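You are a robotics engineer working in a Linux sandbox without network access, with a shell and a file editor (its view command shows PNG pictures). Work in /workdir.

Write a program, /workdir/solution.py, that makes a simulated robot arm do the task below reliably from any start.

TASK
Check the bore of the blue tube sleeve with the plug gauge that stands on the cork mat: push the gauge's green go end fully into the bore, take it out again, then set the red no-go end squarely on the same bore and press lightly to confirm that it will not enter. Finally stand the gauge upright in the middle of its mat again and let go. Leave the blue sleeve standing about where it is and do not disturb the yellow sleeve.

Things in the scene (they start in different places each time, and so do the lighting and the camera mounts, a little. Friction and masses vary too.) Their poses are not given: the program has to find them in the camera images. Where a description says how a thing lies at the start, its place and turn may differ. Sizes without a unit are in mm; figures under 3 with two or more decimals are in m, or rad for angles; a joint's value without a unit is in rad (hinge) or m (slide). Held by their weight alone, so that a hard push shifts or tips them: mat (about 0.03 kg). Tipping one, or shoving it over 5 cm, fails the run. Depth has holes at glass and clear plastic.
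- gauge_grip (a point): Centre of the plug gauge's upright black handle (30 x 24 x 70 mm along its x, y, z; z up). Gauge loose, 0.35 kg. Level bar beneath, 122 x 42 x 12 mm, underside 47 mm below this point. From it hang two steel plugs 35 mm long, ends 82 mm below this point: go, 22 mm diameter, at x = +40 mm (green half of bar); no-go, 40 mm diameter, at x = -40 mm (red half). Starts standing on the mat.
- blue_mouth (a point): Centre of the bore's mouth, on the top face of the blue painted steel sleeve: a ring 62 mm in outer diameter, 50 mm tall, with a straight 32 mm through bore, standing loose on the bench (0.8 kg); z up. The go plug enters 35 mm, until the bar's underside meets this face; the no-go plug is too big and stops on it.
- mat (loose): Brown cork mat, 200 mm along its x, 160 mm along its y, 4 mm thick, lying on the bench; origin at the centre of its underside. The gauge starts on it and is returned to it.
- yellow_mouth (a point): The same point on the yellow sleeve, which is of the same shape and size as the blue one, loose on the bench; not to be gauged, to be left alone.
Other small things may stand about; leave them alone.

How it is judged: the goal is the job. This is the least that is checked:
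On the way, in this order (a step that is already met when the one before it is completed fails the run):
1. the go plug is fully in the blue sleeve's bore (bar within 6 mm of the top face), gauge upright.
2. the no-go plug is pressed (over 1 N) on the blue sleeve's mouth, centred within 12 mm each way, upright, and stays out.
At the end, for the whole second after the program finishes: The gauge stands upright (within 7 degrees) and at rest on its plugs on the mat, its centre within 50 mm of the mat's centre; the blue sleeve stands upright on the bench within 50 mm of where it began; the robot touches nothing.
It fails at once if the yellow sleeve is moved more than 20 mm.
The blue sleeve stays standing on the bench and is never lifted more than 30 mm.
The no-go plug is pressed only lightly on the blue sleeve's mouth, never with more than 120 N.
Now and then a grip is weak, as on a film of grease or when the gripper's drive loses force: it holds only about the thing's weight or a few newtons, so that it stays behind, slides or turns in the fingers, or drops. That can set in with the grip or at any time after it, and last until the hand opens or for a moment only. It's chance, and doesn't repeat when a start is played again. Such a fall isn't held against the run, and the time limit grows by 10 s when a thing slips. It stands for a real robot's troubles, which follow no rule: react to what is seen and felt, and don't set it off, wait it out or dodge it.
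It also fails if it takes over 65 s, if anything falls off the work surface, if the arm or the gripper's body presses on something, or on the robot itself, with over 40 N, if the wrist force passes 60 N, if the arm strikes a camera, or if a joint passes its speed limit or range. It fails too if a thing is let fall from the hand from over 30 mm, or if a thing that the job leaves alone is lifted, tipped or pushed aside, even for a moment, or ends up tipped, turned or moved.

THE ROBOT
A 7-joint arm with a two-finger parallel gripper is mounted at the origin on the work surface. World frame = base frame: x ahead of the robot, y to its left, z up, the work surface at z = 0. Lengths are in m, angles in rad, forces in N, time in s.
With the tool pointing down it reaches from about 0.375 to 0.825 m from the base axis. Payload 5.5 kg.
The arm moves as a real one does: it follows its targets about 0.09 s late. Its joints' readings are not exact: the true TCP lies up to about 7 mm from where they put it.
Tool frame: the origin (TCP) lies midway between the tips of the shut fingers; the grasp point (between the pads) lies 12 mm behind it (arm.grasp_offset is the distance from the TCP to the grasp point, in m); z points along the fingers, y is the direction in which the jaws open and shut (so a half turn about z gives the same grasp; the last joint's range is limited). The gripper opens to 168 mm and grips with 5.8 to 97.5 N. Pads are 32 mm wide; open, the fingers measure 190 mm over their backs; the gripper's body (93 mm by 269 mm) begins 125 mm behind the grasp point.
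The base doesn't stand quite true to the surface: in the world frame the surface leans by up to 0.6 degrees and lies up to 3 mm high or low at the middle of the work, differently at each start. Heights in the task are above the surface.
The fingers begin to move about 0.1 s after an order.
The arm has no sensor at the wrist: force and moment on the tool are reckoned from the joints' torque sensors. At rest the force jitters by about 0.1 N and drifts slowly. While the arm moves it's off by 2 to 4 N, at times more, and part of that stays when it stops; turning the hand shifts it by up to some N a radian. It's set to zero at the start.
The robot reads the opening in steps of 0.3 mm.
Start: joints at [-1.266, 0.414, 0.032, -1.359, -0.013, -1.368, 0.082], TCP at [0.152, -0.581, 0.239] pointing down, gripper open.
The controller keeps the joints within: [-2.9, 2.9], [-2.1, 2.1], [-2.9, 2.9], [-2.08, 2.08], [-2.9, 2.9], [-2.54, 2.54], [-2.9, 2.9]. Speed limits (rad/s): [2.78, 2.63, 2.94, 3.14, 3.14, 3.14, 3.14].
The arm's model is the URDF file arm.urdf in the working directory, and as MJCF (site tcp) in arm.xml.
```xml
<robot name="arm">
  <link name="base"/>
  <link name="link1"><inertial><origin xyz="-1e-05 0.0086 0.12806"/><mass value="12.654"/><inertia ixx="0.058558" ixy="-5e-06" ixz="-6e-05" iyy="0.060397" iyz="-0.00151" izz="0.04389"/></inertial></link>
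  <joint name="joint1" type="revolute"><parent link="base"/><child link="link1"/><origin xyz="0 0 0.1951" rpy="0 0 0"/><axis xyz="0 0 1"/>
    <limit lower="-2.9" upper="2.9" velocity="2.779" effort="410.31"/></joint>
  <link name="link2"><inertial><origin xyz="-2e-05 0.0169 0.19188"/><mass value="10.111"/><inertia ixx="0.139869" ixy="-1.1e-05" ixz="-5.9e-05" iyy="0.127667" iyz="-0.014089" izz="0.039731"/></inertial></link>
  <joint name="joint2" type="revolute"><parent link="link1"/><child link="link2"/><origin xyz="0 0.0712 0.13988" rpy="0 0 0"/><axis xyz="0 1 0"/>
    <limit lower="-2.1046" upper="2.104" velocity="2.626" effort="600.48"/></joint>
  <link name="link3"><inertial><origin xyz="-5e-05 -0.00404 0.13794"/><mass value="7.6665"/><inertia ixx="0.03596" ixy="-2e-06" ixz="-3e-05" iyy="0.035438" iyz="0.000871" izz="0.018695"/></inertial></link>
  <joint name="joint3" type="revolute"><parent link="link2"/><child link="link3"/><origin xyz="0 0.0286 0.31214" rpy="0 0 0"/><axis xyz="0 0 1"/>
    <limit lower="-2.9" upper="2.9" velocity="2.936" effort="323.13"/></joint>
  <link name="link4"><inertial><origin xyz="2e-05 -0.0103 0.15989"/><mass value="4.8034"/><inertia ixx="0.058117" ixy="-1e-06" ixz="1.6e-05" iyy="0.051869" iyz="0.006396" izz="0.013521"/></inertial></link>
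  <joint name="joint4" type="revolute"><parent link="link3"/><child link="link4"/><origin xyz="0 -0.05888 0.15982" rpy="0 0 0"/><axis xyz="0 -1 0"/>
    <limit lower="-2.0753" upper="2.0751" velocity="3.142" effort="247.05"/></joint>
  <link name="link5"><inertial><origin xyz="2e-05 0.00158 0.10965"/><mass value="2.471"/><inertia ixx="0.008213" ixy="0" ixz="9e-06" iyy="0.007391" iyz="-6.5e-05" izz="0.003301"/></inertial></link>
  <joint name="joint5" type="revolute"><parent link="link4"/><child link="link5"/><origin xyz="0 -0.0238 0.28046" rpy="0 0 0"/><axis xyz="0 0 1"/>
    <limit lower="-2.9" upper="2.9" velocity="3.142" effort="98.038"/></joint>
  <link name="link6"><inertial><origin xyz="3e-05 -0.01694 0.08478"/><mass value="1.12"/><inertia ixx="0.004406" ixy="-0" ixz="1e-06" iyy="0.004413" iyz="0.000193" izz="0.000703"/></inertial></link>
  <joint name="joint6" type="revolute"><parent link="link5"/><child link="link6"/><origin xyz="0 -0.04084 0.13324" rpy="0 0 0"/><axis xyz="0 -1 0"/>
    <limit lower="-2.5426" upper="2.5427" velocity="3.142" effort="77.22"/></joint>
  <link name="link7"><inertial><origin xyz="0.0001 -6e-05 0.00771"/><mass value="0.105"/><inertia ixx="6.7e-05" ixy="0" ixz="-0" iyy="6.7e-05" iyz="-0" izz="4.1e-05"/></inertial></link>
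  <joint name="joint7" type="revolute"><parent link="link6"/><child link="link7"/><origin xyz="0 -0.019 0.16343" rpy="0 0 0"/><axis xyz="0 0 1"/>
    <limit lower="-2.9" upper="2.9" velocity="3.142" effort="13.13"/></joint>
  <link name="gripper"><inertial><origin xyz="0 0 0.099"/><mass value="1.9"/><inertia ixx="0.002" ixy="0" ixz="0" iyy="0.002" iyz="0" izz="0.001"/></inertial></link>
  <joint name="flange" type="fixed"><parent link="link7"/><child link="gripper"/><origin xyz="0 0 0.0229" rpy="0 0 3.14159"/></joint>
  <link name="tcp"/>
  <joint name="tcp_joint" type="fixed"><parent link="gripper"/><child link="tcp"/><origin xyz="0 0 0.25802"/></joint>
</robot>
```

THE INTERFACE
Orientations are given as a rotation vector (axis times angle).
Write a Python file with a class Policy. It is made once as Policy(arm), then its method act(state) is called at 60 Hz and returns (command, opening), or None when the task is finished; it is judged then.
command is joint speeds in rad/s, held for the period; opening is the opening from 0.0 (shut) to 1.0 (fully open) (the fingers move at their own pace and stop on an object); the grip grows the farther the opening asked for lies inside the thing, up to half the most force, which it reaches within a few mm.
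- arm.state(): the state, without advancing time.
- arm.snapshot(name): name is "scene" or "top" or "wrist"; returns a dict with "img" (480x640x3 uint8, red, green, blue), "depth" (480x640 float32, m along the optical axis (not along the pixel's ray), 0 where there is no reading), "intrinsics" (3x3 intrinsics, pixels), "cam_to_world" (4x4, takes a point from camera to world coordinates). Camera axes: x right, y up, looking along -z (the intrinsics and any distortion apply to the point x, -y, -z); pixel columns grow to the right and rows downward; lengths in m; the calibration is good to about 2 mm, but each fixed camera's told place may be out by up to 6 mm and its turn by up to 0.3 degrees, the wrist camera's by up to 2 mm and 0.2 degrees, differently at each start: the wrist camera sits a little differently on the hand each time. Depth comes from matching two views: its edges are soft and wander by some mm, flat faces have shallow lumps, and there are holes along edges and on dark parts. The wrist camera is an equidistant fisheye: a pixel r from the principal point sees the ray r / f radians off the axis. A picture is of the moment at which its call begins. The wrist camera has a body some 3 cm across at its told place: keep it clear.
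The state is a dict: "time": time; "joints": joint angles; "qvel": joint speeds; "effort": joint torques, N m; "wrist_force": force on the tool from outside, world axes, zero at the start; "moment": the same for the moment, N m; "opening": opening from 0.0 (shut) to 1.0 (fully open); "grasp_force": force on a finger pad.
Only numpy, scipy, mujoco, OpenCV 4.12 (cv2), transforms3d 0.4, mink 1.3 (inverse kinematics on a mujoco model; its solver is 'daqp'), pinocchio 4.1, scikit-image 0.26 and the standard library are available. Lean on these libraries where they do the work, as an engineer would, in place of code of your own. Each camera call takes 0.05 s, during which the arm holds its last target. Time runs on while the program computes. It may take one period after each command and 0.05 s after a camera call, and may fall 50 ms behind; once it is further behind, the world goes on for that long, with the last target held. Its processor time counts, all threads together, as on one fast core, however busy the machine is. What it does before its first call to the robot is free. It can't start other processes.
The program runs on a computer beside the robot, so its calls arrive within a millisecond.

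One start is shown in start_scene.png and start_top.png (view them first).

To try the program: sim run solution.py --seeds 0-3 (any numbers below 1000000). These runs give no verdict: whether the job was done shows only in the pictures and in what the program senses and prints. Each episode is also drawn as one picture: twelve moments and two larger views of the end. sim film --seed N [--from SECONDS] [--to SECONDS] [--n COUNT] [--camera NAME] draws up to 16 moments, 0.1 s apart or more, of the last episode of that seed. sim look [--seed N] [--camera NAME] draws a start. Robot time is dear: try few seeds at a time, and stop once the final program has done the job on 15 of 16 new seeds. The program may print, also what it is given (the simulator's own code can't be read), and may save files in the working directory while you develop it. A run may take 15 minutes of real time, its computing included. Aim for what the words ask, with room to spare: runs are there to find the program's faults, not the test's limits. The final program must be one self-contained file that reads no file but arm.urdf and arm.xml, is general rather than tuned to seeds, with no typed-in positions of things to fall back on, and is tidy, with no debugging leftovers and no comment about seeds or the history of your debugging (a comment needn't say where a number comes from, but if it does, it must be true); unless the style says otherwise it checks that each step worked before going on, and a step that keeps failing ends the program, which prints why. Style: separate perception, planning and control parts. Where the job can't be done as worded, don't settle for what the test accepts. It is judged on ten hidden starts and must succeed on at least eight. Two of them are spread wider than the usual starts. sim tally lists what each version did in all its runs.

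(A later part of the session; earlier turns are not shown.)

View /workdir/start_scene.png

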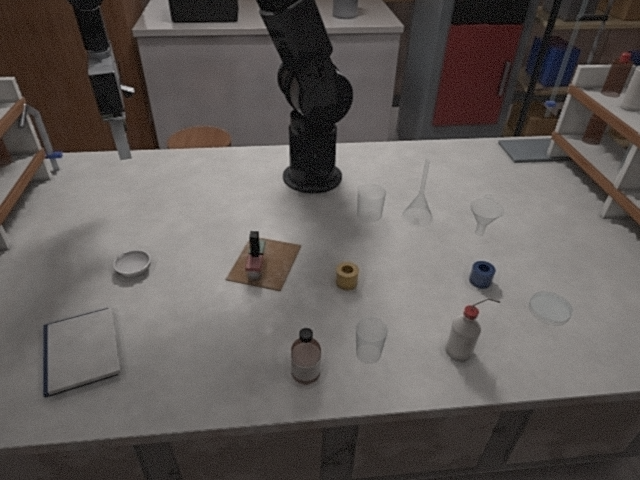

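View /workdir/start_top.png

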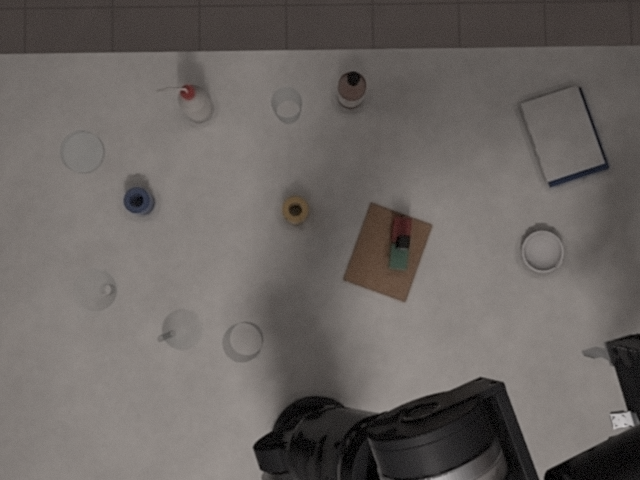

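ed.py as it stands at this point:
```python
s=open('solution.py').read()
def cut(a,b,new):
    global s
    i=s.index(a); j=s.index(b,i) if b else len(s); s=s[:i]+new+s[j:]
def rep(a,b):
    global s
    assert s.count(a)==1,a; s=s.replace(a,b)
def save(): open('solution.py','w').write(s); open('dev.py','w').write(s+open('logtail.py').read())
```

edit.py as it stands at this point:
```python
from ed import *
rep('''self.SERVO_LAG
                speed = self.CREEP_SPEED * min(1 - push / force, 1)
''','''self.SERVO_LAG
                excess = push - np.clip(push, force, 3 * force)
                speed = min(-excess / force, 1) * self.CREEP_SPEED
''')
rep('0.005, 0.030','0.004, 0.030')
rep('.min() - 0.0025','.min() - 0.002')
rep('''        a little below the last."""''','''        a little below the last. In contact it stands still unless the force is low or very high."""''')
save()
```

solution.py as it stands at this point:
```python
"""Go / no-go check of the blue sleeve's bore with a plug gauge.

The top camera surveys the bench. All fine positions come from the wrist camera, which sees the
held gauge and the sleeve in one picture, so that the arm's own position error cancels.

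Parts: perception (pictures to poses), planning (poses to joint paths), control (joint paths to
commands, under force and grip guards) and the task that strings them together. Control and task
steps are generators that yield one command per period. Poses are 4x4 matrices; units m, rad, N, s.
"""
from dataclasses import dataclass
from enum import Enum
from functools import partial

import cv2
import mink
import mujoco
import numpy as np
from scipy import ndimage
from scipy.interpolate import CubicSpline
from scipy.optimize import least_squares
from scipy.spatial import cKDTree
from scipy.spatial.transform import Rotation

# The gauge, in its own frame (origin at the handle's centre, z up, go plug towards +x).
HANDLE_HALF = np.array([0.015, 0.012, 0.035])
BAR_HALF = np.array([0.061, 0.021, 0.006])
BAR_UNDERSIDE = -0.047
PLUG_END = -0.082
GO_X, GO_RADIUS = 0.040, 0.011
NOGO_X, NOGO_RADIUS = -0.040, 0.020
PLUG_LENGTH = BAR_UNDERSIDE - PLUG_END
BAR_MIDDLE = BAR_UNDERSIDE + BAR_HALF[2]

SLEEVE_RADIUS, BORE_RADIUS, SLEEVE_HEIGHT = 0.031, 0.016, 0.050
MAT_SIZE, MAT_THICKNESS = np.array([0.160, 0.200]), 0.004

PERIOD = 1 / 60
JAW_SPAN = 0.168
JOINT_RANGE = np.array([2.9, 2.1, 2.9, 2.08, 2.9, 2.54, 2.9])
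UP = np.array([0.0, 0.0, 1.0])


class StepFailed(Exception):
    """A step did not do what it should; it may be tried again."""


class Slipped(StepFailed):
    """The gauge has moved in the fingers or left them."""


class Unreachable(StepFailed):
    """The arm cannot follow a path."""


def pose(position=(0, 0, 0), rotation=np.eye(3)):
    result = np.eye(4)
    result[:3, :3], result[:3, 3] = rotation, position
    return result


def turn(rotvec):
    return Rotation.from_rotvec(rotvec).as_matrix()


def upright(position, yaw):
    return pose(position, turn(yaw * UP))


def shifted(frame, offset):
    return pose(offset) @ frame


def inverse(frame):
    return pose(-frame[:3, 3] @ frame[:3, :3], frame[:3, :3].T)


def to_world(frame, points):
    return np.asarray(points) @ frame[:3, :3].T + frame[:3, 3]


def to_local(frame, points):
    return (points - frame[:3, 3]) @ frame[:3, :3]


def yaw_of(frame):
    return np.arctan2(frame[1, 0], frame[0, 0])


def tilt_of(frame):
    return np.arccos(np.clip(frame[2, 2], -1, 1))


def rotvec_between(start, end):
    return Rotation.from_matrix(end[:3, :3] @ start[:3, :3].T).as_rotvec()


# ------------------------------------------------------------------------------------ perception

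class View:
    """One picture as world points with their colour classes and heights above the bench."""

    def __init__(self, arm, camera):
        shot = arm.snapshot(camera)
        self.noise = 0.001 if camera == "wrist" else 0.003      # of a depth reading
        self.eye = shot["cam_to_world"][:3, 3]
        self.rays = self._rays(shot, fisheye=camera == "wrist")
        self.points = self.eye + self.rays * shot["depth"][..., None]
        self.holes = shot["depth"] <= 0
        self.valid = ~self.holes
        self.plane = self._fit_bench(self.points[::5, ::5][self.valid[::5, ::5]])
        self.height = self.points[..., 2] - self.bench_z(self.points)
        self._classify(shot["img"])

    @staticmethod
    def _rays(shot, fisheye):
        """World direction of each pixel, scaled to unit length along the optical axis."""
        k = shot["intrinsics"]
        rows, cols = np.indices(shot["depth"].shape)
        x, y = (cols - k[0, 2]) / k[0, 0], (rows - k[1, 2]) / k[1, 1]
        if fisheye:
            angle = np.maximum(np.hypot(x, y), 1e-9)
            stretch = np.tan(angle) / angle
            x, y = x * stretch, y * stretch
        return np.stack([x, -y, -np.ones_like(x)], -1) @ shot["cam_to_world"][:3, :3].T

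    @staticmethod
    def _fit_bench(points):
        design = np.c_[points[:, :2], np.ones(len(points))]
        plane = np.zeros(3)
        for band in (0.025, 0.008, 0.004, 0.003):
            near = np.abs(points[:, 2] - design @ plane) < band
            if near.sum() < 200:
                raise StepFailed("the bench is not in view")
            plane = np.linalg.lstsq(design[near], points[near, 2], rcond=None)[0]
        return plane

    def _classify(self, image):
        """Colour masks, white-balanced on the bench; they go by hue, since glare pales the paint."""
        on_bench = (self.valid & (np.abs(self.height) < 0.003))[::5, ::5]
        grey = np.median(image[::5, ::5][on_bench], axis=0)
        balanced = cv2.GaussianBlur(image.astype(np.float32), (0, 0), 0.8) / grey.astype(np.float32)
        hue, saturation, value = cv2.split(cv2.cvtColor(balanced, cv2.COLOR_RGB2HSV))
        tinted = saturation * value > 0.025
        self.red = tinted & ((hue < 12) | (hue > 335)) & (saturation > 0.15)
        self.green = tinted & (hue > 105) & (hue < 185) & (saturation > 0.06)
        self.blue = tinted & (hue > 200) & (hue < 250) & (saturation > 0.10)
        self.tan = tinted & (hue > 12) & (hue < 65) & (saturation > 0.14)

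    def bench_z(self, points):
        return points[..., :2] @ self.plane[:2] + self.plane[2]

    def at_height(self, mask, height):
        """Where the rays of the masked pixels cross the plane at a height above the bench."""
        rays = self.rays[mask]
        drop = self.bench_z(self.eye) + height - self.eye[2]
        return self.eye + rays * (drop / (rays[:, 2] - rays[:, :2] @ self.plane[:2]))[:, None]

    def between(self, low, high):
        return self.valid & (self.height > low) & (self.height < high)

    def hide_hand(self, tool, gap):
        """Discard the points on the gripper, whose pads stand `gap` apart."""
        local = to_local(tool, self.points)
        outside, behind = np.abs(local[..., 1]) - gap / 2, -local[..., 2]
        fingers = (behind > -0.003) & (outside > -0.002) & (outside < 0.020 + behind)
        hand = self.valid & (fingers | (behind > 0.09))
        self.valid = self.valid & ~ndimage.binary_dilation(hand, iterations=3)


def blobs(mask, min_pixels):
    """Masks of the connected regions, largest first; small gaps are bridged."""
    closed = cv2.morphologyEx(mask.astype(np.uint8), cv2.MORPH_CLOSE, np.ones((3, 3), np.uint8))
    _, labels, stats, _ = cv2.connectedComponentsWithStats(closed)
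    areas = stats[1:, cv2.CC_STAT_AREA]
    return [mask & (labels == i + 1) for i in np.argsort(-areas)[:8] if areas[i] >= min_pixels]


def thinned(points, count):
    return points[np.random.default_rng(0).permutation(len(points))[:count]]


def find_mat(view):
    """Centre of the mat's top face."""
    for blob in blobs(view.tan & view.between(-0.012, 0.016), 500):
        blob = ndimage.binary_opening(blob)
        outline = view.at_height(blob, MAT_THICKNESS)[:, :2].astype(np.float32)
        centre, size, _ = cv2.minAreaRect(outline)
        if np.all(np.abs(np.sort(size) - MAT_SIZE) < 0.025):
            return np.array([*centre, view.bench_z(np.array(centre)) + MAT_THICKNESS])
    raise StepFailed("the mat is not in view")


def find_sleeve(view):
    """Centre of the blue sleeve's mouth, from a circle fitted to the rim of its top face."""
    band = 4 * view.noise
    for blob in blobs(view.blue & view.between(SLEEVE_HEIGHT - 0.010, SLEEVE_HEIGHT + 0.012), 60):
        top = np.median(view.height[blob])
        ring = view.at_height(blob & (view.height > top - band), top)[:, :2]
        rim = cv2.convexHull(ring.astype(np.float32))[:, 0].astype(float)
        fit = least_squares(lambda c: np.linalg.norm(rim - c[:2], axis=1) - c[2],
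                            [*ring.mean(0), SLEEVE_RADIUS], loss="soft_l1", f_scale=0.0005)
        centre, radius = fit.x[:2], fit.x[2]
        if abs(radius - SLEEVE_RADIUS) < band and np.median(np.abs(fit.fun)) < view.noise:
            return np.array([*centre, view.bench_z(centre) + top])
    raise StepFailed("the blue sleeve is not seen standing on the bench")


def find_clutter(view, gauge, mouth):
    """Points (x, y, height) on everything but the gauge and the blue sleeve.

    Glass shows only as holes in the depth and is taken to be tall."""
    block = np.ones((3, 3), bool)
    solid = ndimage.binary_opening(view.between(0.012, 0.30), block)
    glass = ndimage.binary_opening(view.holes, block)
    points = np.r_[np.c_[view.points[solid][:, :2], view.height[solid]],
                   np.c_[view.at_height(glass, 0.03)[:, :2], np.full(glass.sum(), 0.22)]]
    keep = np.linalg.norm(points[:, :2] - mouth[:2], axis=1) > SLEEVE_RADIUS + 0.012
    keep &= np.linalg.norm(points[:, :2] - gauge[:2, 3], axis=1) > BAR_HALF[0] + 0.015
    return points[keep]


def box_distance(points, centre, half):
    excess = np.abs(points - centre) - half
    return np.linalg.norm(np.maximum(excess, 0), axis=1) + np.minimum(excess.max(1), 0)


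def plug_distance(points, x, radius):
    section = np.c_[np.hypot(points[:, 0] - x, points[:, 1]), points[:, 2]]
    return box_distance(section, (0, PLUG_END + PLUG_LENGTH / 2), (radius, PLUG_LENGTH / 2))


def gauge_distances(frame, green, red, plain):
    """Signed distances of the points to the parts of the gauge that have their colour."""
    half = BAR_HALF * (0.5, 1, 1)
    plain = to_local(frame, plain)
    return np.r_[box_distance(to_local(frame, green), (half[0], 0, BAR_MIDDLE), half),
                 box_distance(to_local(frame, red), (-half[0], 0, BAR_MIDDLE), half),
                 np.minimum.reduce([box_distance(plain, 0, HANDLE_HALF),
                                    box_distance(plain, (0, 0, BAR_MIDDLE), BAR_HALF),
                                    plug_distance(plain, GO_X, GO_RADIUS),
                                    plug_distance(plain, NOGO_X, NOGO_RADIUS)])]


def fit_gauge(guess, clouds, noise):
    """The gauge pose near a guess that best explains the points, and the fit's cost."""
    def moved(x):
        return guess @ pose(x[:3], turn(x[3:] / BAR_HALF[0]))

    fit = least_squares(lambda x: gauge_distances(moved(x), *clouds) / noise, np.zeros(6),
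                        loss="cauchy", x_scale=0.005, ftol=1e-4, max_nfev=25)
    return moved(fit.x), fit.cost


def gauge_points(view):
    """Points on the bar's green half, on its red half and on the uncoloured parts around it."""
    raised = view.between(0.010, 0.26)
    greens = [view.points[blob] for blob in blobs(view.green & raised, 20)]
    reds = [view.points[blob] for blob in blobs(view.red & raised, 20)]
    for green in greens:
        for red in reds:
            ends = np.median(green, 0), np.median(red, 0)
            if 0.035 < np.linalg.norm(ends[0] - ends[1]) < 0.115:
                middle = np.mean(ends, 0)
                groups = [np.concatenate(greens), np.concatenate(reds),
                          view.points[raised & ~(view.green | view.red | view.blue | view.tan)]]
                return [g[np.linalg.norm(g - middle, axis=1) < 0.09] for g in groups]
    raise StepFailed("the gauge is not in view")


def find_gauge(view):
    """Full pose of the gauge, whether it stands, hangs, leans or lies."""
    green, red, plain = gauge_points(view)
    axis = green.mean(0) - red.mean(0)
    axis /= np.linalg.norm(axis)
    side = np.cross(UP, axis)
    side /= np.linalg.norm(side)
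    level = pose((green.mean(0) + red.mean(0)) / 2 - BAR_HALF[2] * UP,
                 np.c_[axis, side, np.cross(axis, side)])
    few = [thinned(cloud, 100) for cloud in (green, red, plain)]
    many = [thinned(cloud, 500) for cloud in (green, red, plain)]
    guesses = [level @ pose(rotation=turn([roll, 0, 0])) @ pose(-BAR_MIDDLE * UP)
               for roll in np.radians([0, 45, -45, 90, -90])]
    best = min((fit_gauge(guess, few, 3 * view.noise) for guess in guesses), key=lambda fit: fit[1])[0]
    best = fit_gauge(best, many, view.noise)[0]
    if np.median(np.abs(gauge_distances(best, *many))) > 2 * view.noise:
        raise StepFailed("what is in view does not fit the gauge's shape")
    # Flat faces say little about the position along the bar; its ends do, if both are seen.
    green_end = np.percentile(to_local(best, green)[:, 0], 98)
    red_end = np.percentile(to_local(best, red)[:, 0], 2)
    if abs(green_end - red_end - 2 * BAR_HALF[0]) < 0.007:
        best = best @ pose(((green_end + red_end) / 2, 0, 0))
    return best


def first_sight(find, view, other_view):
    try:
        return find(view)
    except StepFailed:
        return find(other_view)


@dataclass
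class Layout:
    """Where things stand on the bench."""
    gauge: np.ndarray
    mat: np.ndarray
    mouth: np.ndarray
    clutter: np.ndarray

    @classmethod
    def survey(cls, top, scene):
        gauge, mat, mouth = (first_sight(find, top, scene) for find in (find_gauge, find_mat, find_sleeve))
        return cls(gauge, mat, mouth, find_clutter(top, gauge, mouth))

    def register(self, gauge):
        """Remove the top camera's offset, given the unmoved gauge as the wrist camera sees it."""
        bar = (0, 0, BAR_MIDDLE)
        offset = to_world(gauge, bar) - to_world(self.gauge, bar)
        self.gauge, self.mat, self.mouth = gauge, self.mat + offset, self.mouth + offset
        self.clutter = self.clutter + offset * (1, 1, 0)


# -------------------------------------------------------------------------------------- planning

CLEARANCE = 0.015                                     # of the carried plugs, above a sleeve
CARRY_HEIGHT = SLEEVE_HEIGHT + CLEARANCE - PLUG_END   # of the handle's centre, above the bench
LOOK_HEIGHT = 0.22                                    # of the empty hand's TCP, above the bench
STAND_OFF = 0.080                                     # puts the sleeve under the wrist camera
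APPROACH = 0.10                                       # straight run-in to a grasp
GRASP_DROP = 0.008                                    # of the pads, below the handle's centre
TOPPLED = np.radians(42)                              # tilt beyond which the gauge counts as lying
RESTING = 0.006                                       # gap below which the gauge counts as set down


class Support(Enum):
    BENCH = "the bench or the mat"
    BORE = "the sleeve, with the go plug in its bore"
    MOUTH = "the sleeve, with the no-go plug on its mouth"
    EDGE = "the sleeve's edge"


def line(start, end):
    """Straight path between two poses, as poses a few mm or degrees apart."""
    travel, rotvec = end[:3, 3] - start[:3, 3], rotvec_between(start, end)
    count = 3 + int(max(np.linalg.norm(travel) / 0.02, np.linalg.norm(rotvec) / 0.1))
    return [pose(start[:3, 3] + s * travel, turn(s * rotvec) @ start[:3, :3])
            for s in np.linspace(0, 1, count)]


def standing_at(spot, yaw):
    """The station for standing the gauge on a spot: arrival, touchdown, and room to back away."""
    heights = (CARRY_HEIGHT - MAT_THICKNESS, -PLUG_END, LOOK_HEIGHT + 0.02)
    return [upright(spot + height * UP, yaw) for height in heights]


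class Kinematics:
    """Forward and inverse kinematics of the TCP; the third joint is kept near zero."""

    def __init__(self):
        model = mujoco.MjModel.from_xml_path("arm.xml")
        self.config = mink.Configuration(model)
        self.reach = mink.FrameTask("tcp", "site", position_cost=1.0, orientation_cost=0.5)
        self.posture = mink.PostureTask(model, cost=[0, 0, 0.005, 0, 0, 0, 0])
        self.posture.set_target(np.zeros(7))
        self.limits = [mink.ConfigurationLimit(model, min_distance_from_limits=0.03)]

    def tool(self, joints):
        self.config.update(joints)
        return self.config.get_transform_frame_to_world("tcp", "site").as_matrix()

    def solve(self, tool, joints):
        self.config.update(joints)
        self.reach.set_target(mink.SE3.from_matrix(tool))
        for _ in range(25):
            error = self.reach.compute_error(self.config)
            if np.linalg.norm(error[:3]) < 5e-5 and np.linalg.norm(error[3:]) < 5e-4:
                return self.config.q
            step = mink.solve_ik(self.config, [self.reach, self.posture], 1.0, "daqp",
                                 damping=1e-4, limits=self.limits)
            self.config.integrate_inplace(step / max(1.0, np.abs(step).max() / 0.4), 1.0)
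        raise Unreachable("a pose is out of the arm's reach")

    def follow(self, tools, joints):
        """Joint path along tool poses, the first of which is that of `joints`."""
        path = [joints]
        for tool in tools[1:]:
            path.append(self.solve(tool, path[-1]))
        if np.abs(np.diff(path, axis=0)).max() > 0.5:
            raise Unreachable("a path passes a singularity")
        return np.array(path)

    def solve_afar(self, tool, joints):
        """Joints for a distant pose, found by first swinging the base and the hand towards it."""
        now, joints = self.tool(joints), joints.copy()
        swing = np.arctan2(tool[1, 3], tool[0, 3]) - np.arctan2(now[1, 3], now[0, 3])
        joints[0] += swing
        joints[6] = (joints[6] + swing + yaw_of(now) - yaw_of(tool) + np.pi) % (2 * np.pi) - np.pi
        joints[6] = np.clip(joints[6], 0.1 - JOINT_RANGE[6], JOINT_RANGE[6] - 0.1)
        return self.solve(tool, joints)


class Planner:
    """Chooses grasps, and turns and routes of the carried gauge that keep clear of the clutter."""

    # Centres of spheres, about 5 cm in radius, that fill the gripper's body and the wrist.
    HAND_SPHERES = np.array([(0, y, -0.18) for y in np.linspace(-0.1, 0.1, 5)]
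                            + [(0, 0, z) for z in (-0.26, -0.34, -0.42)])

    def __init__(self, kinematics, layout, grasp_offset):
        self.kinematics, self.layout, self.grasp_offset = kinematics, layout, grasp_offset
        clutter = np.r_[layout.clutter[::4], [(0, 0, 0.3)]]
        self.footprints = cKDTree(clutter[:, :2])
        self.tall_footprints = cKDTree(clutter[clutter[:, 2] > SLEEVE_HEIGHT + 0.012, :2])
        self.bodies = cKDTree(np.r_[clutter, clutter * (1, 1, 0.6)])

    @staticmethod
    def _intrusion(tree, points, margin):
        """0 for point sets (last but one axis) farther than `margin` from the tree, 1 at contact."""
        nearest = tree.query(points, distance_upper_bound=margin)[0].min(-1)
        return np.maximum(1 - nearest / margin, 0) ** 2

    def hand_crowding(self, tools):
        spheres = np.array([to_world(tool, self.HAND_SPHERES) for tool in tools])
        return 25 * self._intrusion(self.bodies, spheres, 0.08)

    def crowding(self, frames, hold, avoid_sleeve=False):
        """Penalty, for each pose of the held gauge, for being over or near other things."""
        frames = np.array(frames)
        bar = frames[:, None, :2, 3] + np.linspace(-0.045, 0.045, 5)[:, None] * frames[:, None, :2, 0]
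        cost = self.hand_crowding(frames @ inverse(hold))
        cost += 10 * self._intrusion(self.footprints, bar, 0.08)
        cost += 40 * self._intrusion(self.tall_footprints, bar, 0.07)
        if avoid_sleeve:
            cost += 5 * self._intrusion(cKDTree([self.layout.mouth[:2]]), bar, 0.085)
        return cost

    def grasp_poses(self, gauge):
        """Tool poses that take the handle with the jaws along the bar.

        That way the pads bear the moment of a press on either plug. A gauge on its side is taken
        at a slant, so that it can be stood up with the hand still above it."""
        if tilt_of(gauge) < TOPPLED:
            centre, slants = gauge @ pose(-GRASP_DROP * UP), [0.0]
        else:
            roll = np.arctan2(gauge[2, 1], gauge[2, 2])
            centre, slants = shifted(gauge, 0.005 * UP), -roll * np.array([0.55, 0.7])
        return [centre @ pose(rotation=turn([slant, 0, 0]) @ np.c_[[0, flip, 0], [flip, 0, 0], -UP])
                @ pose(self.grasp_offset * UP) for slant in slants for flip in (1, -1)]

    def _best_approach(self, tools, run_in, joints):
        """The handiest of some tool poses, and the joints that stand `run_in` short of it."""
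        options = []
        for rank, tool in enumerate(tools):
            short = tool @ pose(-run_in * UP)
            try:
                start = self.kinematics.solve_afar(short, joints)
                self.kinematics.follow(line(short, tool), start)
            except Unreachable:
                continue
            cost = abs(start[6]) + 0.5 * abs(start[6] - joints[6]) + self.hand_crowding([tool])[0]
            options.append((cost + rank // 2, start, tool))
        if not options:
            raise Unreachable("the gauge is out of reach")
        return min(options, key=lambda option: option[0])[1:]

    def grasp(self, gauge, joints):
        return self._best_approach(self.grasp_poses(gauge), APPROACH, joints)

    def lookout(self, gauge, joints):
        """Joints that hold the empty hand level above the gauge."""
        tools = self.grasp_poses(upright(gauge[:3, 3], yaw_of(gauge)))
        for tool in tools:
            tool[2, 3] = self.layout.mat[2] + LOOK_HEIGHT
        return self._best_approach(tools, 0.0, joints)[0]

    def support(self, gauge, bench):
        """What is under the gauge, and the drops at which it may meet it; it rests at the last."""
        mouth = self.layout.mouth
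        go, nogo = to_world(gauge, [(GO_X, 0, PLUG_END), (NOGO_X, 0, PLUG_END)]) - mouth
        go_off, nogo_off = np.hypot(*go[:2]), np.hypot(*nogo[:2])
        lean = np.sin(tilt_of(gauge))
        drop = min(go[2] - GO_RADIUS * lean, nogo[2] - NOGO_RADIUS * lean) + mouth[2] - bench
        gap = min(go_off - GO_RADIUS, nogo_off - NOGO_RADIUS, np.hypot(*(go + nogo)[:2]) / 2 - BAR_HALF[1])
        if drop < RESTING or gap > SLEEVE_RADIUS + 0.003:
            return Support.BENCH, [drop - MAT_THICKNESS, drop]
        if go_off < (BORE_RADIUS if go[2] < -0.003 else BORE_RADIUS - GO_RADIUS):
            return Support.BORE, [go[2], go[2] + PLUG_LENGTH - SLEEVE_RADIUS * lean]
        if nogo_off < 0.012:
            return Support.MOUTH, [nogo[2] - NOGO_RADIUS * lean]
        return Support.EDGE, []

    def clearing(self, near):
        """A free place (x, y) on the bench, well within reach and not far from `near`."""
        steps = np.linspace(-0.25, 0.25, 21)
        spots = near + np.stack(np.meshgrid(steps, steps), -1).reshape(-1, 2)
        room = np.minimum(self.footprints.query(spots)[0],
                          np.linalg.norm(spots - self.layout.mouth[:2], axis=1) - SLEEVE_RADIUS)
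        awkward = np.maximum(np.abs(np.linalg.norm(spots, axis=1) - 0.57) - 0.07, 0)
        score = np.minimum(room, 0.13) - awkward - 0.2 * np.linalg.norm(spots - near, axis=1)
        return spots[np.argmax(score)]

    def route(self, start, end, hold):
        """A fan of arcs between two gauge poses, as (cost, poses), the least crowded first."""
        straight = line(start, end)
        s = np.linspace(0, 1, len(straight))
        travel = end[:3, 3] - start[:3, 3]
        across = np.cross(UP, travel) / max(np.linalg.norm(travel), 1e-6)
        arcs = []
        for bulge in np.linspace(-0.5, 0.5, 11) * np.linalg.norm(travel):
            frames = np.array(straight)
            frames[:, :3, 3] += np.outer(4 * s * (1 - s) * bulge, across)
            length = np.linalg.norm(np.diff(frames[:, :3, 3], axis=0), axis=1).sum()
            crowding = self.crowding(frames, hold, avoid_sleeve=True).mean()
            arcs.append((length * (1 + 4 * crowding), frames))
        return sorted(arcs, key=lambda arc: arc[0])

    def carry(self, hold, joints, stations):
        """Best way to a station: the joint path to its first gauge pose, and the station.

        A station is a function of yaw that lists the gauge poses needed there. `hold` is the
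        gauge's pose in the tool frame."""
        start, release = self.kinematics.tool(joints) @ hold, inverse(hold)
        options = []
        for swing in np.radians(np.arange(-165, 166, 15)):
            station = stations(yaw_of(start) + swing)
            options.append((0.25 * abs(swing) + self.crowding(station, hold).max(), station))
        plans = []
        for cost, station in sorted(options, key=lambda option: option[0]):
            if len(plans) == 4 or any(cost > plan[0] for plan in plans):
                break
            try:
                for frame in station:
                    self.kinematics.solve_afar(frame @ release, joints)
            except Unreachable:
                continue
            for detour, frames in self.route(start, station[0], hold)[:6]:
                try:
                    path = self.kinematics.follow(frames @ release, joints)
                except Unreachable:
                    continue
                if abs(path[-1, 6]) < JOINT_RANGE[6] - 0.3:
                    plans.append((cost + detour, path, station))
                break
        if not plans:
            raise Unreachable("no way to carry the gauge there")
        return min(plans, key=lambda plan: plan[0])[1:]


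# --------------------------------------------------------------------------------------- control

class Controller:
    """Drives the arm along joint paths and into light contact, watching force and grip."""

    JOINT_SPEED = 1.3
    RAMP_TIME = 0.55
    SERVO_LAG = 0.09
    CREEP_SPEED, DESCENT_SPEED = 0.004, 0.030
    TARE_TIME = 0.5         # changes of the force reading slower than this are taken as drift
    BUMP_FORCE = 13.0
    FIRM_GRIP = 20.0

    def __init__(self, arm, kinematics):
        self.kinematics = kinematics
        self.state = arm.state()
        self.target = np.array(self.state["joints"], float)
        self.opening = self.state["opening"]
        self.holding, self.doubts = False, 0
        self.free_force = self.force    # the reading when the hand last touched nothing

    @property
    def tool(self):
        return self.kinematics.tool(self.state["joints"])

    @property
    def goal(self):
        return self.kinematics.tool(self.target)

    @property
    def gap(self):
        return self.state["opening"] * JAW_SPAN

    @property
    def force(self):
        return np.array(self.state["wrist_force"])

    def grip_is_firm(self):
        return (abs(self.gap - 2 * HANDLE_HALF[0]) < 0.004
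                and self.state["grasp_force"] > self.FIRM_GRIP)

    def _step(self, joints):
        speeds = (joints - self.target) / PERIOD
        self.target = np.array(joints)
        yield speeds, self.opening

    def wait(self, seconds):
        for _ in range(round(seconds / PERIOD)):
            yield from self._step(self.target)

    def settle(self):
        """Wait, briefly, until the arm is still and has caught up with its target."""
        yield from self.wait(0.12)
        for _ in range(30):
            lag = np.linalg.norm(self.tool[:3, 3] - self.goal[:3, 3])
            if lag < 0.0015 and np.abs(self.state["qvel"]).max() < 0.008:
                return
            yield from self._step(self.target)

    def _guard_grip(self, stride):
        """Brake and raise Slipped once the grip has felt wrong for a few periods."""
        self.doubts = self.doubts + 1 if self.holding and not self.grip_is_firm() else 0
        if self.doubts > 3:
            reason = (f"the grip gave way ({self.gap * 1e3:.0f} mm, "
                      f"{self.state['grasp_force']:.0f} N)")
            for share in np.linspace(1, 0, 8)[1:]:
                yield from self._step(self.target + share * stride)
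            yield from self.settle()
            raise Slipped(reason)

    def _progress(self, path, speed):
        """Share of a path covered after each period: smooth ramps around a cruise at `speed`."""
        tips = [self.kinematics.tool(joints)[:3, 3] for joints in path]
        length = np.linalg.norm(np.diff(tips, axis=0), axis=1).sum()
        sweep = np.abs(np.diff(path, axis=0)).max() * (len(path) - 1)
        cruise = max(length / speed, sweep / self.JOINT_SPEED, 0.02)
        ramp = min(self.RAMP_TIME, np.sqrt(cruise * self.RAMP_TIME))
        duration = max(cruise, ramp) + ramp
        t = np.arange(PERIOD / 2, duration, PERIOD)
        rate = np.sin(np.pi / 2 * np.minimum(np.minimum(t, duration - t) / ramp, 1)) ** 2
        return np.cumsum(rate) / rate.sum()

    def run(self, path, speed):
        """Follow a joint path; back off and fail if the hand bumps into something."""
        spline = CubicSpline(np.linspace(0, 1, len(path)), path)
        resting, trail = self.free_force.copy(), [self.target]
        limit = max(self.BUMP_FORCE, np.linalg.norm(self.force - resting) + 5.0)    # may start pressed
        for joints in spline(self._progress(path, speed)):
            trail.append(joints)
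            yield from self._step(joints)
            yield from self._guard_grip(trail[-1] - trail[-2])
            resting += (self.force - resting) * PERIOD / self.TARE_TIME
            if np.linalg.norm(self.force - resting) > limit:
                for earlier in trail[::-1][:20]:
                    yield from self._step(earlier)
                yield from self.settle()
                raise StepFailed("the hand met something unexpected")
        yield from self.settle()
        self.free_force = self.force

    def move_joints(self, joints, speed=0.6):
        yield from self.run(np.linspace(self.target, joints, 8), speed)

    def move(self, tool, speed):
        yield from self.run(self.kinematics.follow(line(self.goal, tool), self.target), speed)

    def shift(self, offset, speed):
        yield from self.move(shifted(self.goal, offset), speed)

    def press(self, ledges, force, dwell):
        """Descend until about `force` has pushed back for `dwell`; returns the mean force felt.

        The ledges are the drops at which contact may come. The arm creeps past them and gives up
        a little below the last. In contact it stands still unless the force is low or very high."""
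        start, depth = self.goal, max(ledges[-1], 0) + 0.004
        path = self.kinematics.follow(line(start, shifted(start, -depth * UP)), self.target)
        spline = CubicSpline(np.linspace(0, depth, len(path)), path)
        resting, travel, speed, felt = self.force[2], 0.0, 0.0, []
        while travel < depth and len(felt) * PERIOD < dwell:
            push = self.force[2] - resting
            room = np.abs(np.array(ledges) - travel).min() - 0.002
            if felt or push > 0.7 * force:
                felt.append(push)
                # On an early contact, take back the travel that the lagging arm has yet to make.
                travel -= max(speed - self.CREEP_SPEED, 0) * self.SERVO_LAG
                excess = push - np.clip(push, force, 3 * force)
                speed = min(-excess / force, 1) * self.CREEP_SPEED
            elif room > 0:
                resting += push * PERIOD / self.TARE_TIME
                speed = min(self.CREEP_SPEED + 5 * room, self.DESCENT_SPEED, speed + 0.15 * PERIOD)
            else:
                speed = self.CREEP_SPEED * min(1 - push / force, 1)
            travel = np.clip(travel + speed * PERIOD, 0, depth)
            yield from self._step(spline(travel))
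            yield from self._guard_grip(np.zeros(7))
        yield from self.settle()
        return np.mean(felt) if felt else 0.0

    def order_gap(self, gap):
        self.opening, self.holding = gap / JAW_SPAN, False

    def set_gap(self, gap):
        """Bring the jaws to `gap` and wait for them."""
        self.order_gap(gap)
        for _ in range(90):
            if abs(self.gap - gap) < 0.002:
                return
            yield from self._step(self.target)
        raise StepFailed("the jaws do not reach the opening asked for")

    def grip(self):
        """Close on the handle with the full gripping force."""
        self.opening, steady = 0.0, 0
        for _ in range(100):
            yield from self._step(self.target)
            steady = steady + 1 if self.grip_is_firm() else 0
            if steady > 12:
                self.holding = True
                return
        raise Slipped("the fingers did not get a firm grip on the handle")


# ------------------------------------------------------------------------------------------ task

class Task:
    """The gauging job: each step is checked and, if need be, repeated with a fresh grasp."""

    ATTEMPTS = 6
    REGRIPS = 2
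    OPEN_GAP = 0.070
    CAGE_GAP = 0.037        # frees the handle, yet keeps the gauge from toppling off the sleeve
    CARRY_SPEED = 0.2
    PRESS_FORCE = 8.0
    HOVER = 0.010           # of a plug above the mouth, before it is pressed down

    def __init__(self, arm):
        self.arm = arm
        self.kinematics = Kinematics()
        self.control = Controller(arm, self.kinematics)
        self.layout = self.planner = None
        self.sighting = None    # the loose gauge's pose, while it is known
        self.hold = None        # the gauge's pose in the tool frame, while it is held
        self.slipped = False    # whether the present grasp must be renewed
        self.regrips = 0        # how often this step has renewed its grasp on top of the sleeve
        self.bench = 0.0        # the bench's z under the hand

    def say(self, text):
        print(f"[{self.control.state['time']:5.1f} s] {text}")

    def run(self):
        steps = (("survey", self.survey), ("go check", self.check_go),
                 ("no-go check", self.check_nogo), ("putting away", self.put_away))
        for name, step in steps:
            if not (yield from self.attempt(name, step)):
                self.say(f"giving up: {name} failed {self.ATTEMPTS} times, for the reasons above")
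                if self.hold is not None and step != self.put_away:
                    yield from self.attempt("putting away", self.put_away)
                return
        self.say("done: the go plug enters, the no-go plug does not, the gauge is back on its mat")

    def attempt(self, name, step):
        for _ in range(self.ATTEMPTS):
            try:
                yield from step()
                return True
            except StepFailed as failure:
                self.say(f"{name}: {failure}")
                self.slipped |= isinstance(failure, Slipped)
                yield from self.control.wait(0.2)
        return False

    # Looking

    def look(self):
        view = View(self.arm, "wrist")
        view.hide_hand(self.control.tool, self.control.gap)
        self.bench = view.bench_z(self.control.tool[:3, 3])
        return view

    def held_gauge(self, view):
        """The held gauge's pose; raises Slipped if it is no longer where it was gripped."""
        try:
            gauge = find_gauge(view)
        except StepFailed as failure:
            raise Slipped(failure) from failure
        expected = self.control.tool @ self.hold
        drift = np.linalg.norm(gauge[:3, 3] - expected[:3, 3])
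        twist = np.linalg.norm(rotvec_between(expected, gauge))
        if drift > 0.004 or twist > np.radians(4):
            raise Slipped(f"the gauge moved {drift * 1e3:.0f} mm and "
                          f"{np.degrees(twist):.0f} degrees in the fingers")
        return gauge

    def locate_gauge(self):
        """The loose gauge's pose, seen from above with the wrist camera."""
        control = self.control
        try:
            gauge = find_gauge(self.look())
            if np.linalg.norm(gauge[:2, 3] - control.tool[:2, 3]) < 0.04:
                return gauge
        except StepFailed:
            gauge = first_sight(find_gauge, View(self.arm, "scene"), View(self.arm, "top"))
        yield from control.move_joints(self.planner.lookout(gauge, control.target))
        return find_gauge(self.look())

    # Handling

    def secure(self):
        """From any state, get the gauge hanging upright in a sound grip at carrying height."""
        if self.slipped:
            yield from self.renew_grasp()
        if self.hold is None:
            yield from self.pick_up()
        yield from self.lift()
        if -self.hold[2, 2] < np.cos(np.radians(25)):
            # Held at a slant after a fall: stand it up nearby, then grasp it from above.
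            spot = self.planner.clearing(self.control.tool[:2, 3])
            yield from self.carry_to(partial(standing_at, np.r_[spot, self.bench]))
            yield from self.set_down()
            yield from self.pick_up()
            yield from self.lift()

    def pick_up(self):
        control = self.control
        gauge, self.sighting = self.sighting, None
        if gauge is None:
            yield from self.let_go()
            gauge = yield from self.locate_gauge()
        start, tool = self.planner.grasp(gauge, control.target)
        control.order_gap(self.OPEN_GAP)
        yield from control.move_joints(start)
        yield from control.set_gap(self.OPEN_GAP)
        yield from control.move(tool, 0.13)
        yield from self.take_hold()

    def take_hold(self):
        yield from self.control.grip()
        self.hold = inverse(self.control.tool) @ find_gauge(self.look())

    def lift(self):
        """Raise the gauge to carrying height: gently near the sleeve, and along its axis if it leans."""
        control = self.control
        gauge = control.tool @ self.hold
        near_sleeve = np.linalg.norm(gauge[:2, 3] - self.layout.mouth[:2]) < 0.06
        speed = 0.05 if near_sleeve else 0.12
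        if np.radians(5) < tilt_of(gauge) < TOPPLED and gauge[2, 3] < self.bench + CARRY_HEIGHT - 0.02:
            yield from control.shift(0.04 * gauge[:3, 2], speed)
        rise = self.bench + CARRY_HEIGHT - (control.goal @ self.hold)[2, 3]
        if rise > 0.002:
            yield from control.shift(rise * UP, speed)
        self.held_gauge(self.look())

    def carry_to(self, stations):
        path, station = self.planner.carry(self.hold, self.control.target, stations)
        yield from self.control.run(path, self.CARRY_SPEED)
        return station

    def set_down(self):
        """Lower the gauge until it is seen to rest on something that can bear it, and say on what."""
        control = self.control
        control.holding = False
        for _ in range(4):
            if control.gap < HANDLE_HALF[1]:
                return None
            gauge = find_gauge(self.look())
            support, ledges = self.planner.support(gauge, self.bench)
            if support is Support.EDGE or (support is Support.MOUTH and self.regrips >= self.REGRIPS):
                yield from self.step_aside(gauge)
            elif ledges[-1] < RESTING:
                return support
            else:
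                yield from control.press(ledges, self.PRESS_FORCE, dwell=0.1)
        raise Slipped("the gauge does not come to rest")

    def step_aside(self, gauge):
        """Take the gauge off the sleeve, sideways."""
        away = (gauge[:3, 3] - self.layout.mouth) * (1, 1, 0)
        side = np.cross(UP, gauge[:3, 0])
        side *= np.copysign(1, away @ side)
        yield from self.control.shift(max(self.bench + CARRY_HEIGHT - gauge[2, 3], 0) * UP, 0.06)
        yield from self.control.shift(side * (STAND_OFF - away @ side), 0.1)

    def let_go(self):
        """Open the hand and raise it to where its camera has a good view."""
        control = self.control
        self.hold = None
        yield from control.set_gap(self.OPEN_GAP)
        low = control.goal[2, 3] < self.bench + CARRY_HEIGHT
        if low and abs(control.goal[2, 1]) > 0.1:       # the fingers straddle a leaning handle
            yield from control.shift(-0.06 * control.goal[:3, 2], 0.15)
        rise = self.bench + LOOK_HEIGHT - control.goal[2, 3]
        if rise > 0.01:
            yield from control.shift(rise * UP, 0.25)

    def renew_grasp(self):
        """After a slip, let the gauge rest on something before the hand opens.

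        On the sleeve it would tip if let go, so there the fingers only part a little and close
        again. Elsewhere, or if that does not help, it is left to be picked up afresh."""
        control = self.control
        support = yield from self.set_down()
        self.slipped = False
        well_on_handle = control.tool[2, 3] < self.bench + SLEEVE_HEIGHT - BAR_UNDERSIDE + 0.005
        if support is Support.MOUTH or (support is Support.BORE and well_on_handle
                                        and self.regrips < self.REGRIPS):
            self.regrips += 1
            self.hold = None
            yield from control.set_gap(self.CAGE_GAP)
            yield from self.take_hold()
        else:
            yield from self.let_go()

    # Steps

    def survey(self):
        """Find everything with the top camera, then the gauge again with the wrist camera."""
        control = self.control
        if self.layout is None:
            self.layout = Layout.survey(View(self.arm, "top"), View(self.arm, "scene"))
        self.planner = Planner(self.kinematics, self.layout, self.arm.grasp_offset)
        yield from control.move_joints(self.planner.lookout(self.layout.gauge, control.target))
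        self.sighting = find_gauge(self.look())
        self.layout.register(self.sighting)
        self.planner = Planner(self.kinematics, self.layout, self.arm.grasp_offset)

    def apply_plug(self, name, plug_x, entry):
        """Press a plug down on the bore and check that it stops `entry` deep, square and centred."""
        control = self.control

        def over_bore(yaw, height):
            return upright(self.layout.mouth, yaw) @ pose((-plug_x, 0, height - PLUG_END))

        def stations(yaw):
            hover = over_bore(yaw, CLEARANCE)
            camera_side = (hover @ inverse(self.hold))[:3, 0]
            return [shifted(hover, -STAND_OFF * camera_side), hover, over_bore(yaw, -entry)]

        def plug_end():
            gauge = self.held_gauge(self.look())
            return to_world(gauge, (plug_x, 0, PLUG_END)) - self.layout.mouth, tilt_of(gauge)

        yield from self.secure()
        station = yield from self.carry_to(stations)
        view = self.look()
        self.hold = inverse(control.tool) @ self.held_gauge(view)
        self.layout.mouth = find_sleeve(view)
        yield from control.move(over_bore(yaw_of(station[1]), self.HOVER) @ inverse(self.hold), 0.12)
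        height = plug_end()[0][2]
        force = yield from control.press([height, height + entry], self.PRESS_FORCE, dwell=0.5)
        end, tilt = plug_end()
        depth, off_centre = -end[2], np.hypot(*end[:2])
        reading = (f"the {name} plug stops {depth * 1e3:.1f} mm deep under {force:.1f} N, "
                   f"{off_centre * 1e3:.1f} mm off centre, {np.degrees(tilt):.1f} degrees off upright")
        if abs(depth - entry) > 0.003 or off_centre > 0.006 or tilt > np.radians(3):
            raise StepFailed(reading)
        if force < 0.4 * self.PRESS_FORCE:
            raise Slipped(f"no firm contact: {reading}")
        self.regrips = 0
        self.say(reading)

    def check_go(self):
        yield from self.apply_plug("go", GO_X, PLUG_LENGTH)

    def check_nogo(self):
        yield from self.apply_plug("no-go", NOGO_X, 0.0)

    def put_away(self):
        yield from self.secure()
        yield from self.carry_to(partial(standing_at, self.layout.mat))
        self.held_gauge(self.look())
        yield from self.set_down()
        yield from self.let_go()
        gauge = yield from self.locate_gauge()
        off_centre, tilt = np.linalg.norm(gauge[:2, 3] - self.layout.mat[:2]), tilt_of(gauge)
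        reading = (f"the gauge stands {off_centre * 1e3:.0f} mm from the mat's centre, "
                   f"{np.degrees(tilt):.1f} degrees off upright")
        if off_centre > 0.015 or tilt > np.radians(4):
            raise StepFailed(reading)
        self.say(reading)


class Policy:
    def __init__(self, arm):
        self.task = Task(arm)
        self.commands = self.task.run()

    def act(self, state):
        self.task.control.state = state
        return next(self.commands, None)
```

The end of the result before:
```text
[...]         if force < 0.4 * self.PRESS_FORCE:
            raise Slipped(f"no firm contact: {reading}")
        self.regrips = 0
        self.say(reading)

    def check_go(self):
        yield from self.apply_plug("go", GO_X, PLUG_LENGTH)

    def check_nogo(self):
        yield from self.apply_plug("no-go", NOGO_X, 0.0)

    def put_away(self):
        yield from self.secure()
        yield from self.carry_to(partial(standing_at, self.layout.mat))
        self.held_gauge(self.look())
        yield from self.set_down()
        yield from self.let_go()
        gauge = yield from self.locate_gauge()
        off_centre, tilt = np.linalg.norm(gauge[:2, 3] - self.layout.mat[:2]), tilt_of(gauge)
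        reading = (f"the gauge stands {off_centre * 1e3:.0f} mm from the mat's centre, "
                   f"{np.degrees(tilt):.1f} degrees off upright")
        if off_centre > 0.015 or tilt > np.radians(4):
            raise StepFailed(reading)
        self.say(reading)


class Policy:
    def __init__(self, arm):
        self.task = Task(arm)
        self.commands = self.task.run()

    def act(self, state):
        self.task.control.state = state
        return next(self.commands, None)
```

```bash
cd /workdir; cat > edit.py <<'E'
from ed import *
cut('        That way the pads bear','    def _best_approach','''        That way the pads bear the moment of a press on either plug. They come in pairs, half a
        turn apart, the preferred pair first. Leaning the hand outwards reaches a gauge close to
        the base. One on its side is taken at a slant, so that it can be stood up from above."""
        if tilt_of(gauge) < TOPPLED:
            pads = to_world(gauge, -GRASP_DROP * UP)
            tangent = np.cross(UP, pads) / np.hypot(*pads[:2])
            frames = [pose(pads, turn(lean * tangent) @ gauge[:3, :3]) for lean in (0.0, 0.05, 0.1)]
        else:
            roll = np.arctan2(gauge[2, 1], gauge[2, 2])
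            frames = [shifted(gauge, 0.005 * UP) @ pose(rotation=turn([-share * roll, 0, 0]))
                      for share in (0.55, 0.7)]
        return [frame @ pose(-self.grasp_offset * UP, np.c_[[0, flip, 0], [flip, 0, 0], -UP])
                for frame in frames for flip in (1, -1)]

''')
rep('''for being over or near other things."""''','''for being near other things or the arm's base."""''')
rep('''        if avoid_sleeve:
''','''        cost += np.maximum((0.45 - np.linalg.norm(frames[:, :2, 3], axis=1)) / 0.04, 0) ** 2
        if avoid_sleeve:
''')
save()
E
python3 edit.py; OMP_NUM_THREADS=1 python3 t5.py; python3 -m pyflakes solution.py 2>&1 | head -3; sim run solution.py --seeds 100-105
```

```text
0.36 no; 0.37 ok; 0.38 ok; 0.39 ok; 0.4 ok; 0.41 ok; 0.8 ok; 0.82 ok; 0.84 no; 0 0.34088850021362305 [ 7.36666667  9.555      11.05      ]
seed 100: ran (38.17 s, 1.98 s of it while the program computed)
  peaks (forces smoothed over 0.04 s; joint_speed as a share of its limit): {'wrist_N': 7.77, 'joint_speed': 0.41}
  printed:
    [ 17.0 s] the go plug stops 34.8 mm deep under 9.5 N, 0.9 mm off centre, 0.2 degrees off upright
    [ 25.8 s] the no-go plug stops 0.6 mm deep under 8.6 N, 0.7 mm off centre, 0.1 degrees off upright
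    [ 36.7 s] the gauge stands 2 mm from the mat's centre, 0.2 degrees off upright
    [ 36.7 s] done: the go plug enters, the no-go plug does not, the gauge is back on its mat
seed 101: ran (35.14 s, 1.51 s of it while the program computed)
  peaks (forces smoothed over 0.04 s; joint_speed as a share of its limit): {'wrist_N': 8.78, 'joint_speed': 0.38}
  printed:
    [ 16.6 s] the go plug stops 35.2 mm deep under 8.2 N, 1.0 mm off centre, 0.3 degrees off upright
    [ 23.6 s] the no-go plug stops 0.1 mm deep under 7.9 N, 1.6 mm off centre, 0.2 degrees off upright
    [ 33.7 s] the gauge stands 1 mm from the mat's centre, 0.8 degrees off upright
    [ 33.7 s] done: the go plug enters, the no-go plug does not, the gauge is back on its mat
seed 102: ran (38.13 s, 1.79 s of it while the program computed)
  peaks (forces smoothed over 0.04 s; joint_speed as a share of its limit): {'wrist_N': 8.19, 'joint_speed': 0.42}
  printed:
    [  5.3 s] go check: the grip gave way (30 mm, 9 N)
    [ 20.3 s] the go plug stops 35.4 mm deep under 8.6 N, 1.0 mm off centre, 0.2 degrees off upright
    [ 27.5 s] the no-go plug stops 0.1 mm deep under 8.4 N, 1.3 mm off centre, 0.2 degrees off upright
    [ 36.7 s] the gauge stands 2 mm from the mat's centre, 0.5 degrees off upright
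    [ 36.7 s] done: the go plug enters, the no-go plug does not, the gauge is back on its mat
seed 103: ran (32.47 s, 1.62 s of it while the program computed)
  peaks (forces smoothed over 0.04 s; joint_speed as a share of its limit): {'wrist_N': 6.55, 'joint_speed': 0.37}
  printed:
    [ 14.9 s] the go plug stops 34.7 mm deep under 8.1 N, 0.7 mm off centre, 0.2 degrees off upright
    [ 21.7 s] the no-go plug stops -0.0 mm deep under 8.6 N, 0.5 mm off centre, 0.1 degrees off upright
    [ 31.0 s] the gauge stands 1 mm from the mat's centre, 0.4 degrees off upright
    [ 31.0 s] done: the go plug enters, the no-go plug does not, the gauge is back on its mat
seed 104: ran (34.11 s, 1.52 s of it while the program computed)
  peaks (forces smoothed over 0.04 s; joint_speed as a share of its limit): {'wrist_N': 10.04, 'joint_speed': 0.41}
  printed:
    [ 15.8 s] the go plug stops 35.5 mm deep under 8.1 N, 1.0 mm off centre, 0.2 degrees off upright
    [ 23.5 s] the no-go plug stops -0.3 mm deep under 9.0 N, 1.4 mm off centre, 0.2 degrees off upright
    [ 32.7 s] the gauge stands 3 mm from the mat's centre, 0.4 degrees off upright
    [ 32.7 s] done: the go plug enters, the no-go plug does not, the gauge is back on its mat
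seed 105: ran (30.32 s, 1.49 s of it while the program computed)
  peaks (forces smoothed over 0.04 s; joint_speed as a share of its limit): {'wrist_N': 9.43, 'joint_speed': 0.41}
  printed:
    [ 13.7 s] the go plug stops 35.4 mm deep under 8.8 N, 0.8 mm off centre, 0.2 degrees off upright
    [ 20.7 s] the no-go plug stops -0.0 mm deep under 12.4 N, 0.5 mm off centre, 0.1 degrees off upright
    [ 28.9 s] the gauge stands 0 mm from the mat's centre, 0.3 degrees off upright
    [ 28.9 s] done: the go plug enters, the no-go plug does not, the gauge is back on its mat
seed 100 drawn, picture: /workdir/pics/film_24_100.png
seed 101 drawn, picture: /workdir/pics/film_24_101.png
seed 102 drawn, picture: /workdir/pics/film_24_102.png
seed 103 drawn, picture: /workdir/pics/film_24_103.png
seed 104 drawn, picture: /workdir/pics/film_24_104.png
seed 105 drawn, picture: /workdir/pics/film_24_105.png
6 run
```

View /workdir/pics/film_24_100.png

```bash
cd /workdir; sim run solution.py --seeds 106-110
```

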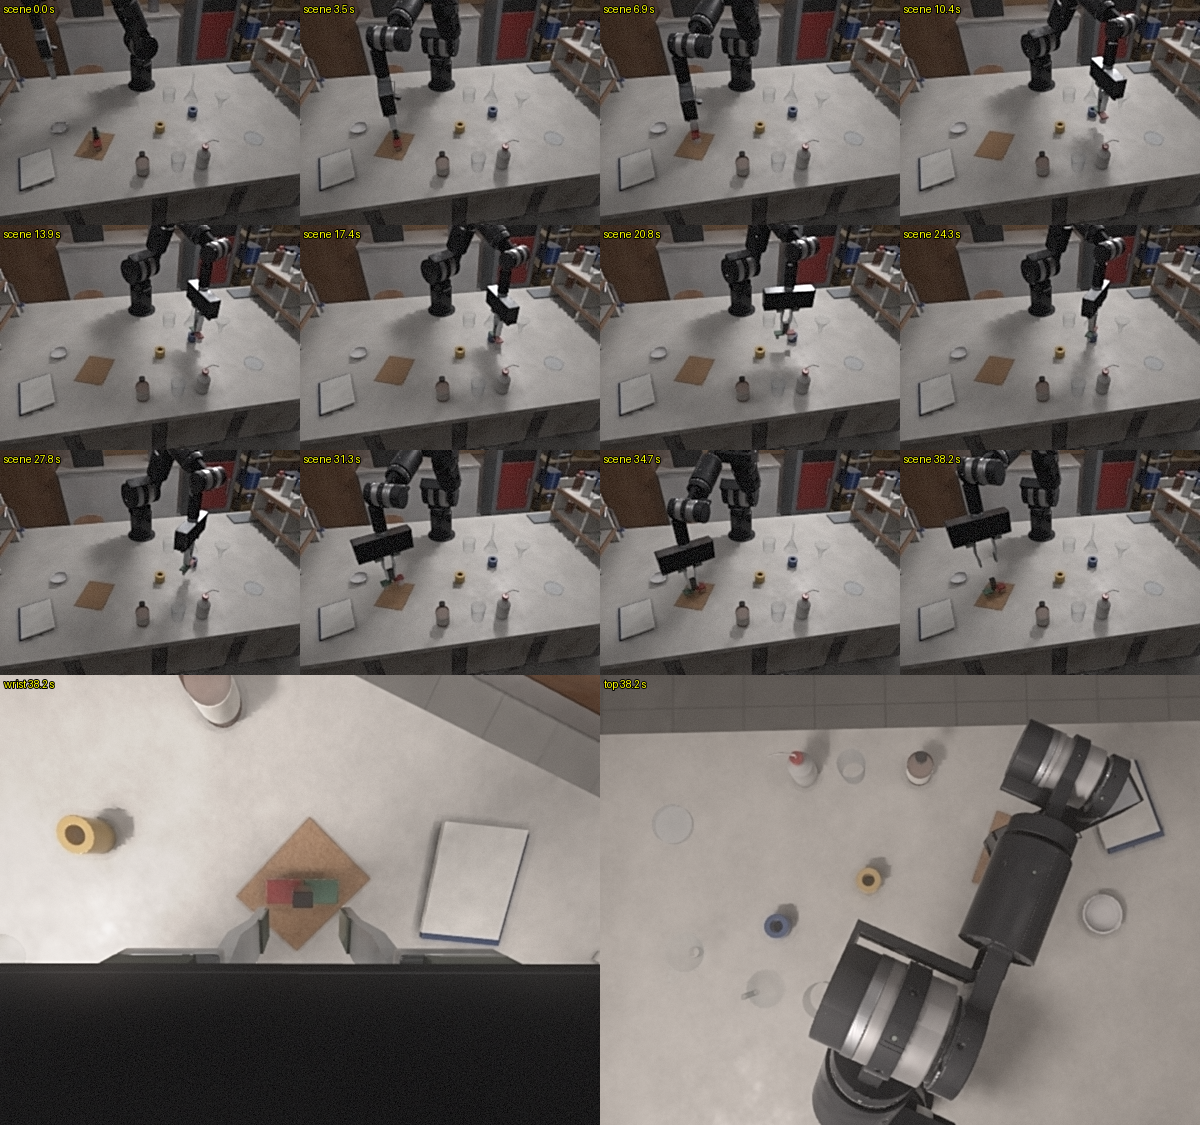

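```text
seed 106: ran (32.63 s, 1.5 s of it while the program computed)
  peaks (forces smoothed over 0.04 s; joint_speed as a share of its limit): {'wrist_N': 7.32, 'joint_speed': 0.4}
  printed:
    [ 15.3 s] the go plug stops 35.1 mm deep under 8.0 N, 1.0 mm off centre, 0.2 degrees off upright
    [ 22.6 s] the no-go plug stops -0.1 mm deep under 8.9 N, 0.6 mm off centre, 0.1 degrees off upright
    [ 31.2 s] the gauge stands 1 mm from the mat's centre, 1.3 degrees off upright
    [ 31.2 s] done: the go plug enters, the no-go plug does not, the gauge is back on its mat
seed 107: ran (34.08 s, 1.56 s of it while the program computed)
  peaks (forces smoothed over 0.04 s; joint_speed as a share of its limit): {'wrist_N': 10.99, 'joint_speed': 0.41}
  printed:
    [ 16.3 s] the go plug stops 34.7 mm deep under 13.0 N, 0.7 mm off centre, 0.1 degrees off upright
    [ 23.0 s] the no-go plug stops -0.5 mm deep under 13.0 N, 1.5 mm off centre, 0.2 degrees off upright
    [ 32.6 s] the gauge stands 2 mm from the mat's centre, 0.3 degrees off upright
    [ 32.6 s] done: the go plug enters, the no-go plug does not, the gauge is back on its mat
seed 108: ran (32.95 s, 1.68 s of it while the program computed)
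  peaks (forces smoothed over 0.04 s; joint_speed as a share of its limit): {'wrist_N': 7.44, 'joint_speed': 0.41}
  printed:
    [ 15.3 s] the go plug stops 34.8 mm deep under 7.7 N, 0.9 mm off centre, 0.1 degrees off upright
    [ 22.0 s] the no-go plug stops -0.4 mm deep under 9.1 N, 0.4 mm off centre, 0.1 degrees off upright
    [ 31.5 s] the gauge stands 1 mm from the mat's centre, 0.9 degrees off upright
    [ 31.5 s] done: the go plug enters, the no-go plug does not, the gauge is back on its mat
seed 109: ran (33.51 s, 1.48 s of it while the program computed)
  peaks (forces smoothed over 0.04 s; joint_speed as a share of its limit): {'wrist_N': 9.73, 'joint_speed': 0.41}
  printed:
    [ 16.0 s] the go plug stops 35.4 mm deep under 7.9 N, 0.9 mm off centre, 0.2 degrees off upright
    [ 23.2 s] the no-go plug stops -0.2 mm deep under 8.7 N, 1.1 mm off centre, 0.2 degrees off upright
    [ 32.1 s] the gauge stands 2 mm from the mat's centre, 0.8 degrees off upright
    [ 32.1 s] done: the go plug enters, the no-go plug does not, the gauge is back on its mat
seed 110: ran (36.3 s, 1.73 s of it while the program computed)
  peaks (forces smoothed over 0.04 s; joint_speed as a share of its limit): {'wrist_N': 11.05, 'joint_speed': 0.41}
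  printed:
    [ 16.9 s] the go plug stops 35.5 mm deep under 9.7 N, 1.7 mm off centre, 0.3 degrees off upright
    [ 24.5 s] the no-go plug stops -0.1 mm deep under 8.0 N, 2.9 mm off centre, 0.2 degrees off upright
    [ 34.9 s] the gauge stands 2 mm from the mat's centre, 1.0 degrees off upright
    [ 34.9 s] done: the go plug enters, the no-go plug does not, the gauge is back on its mat
seed 106 drawn, picture: /workdir/pics/film_29_106.png
seed 107 drawn, picture: /workdir/pics/film_29_107.png
seed 108 drawn, picture: /workdir/pics/film_29_108.png
seed 109 drawn, picture: /workdir/pics/film_29_109.png
seed 110 drawn, picture: /workdir/pics/film_29_110.png
5 run
```

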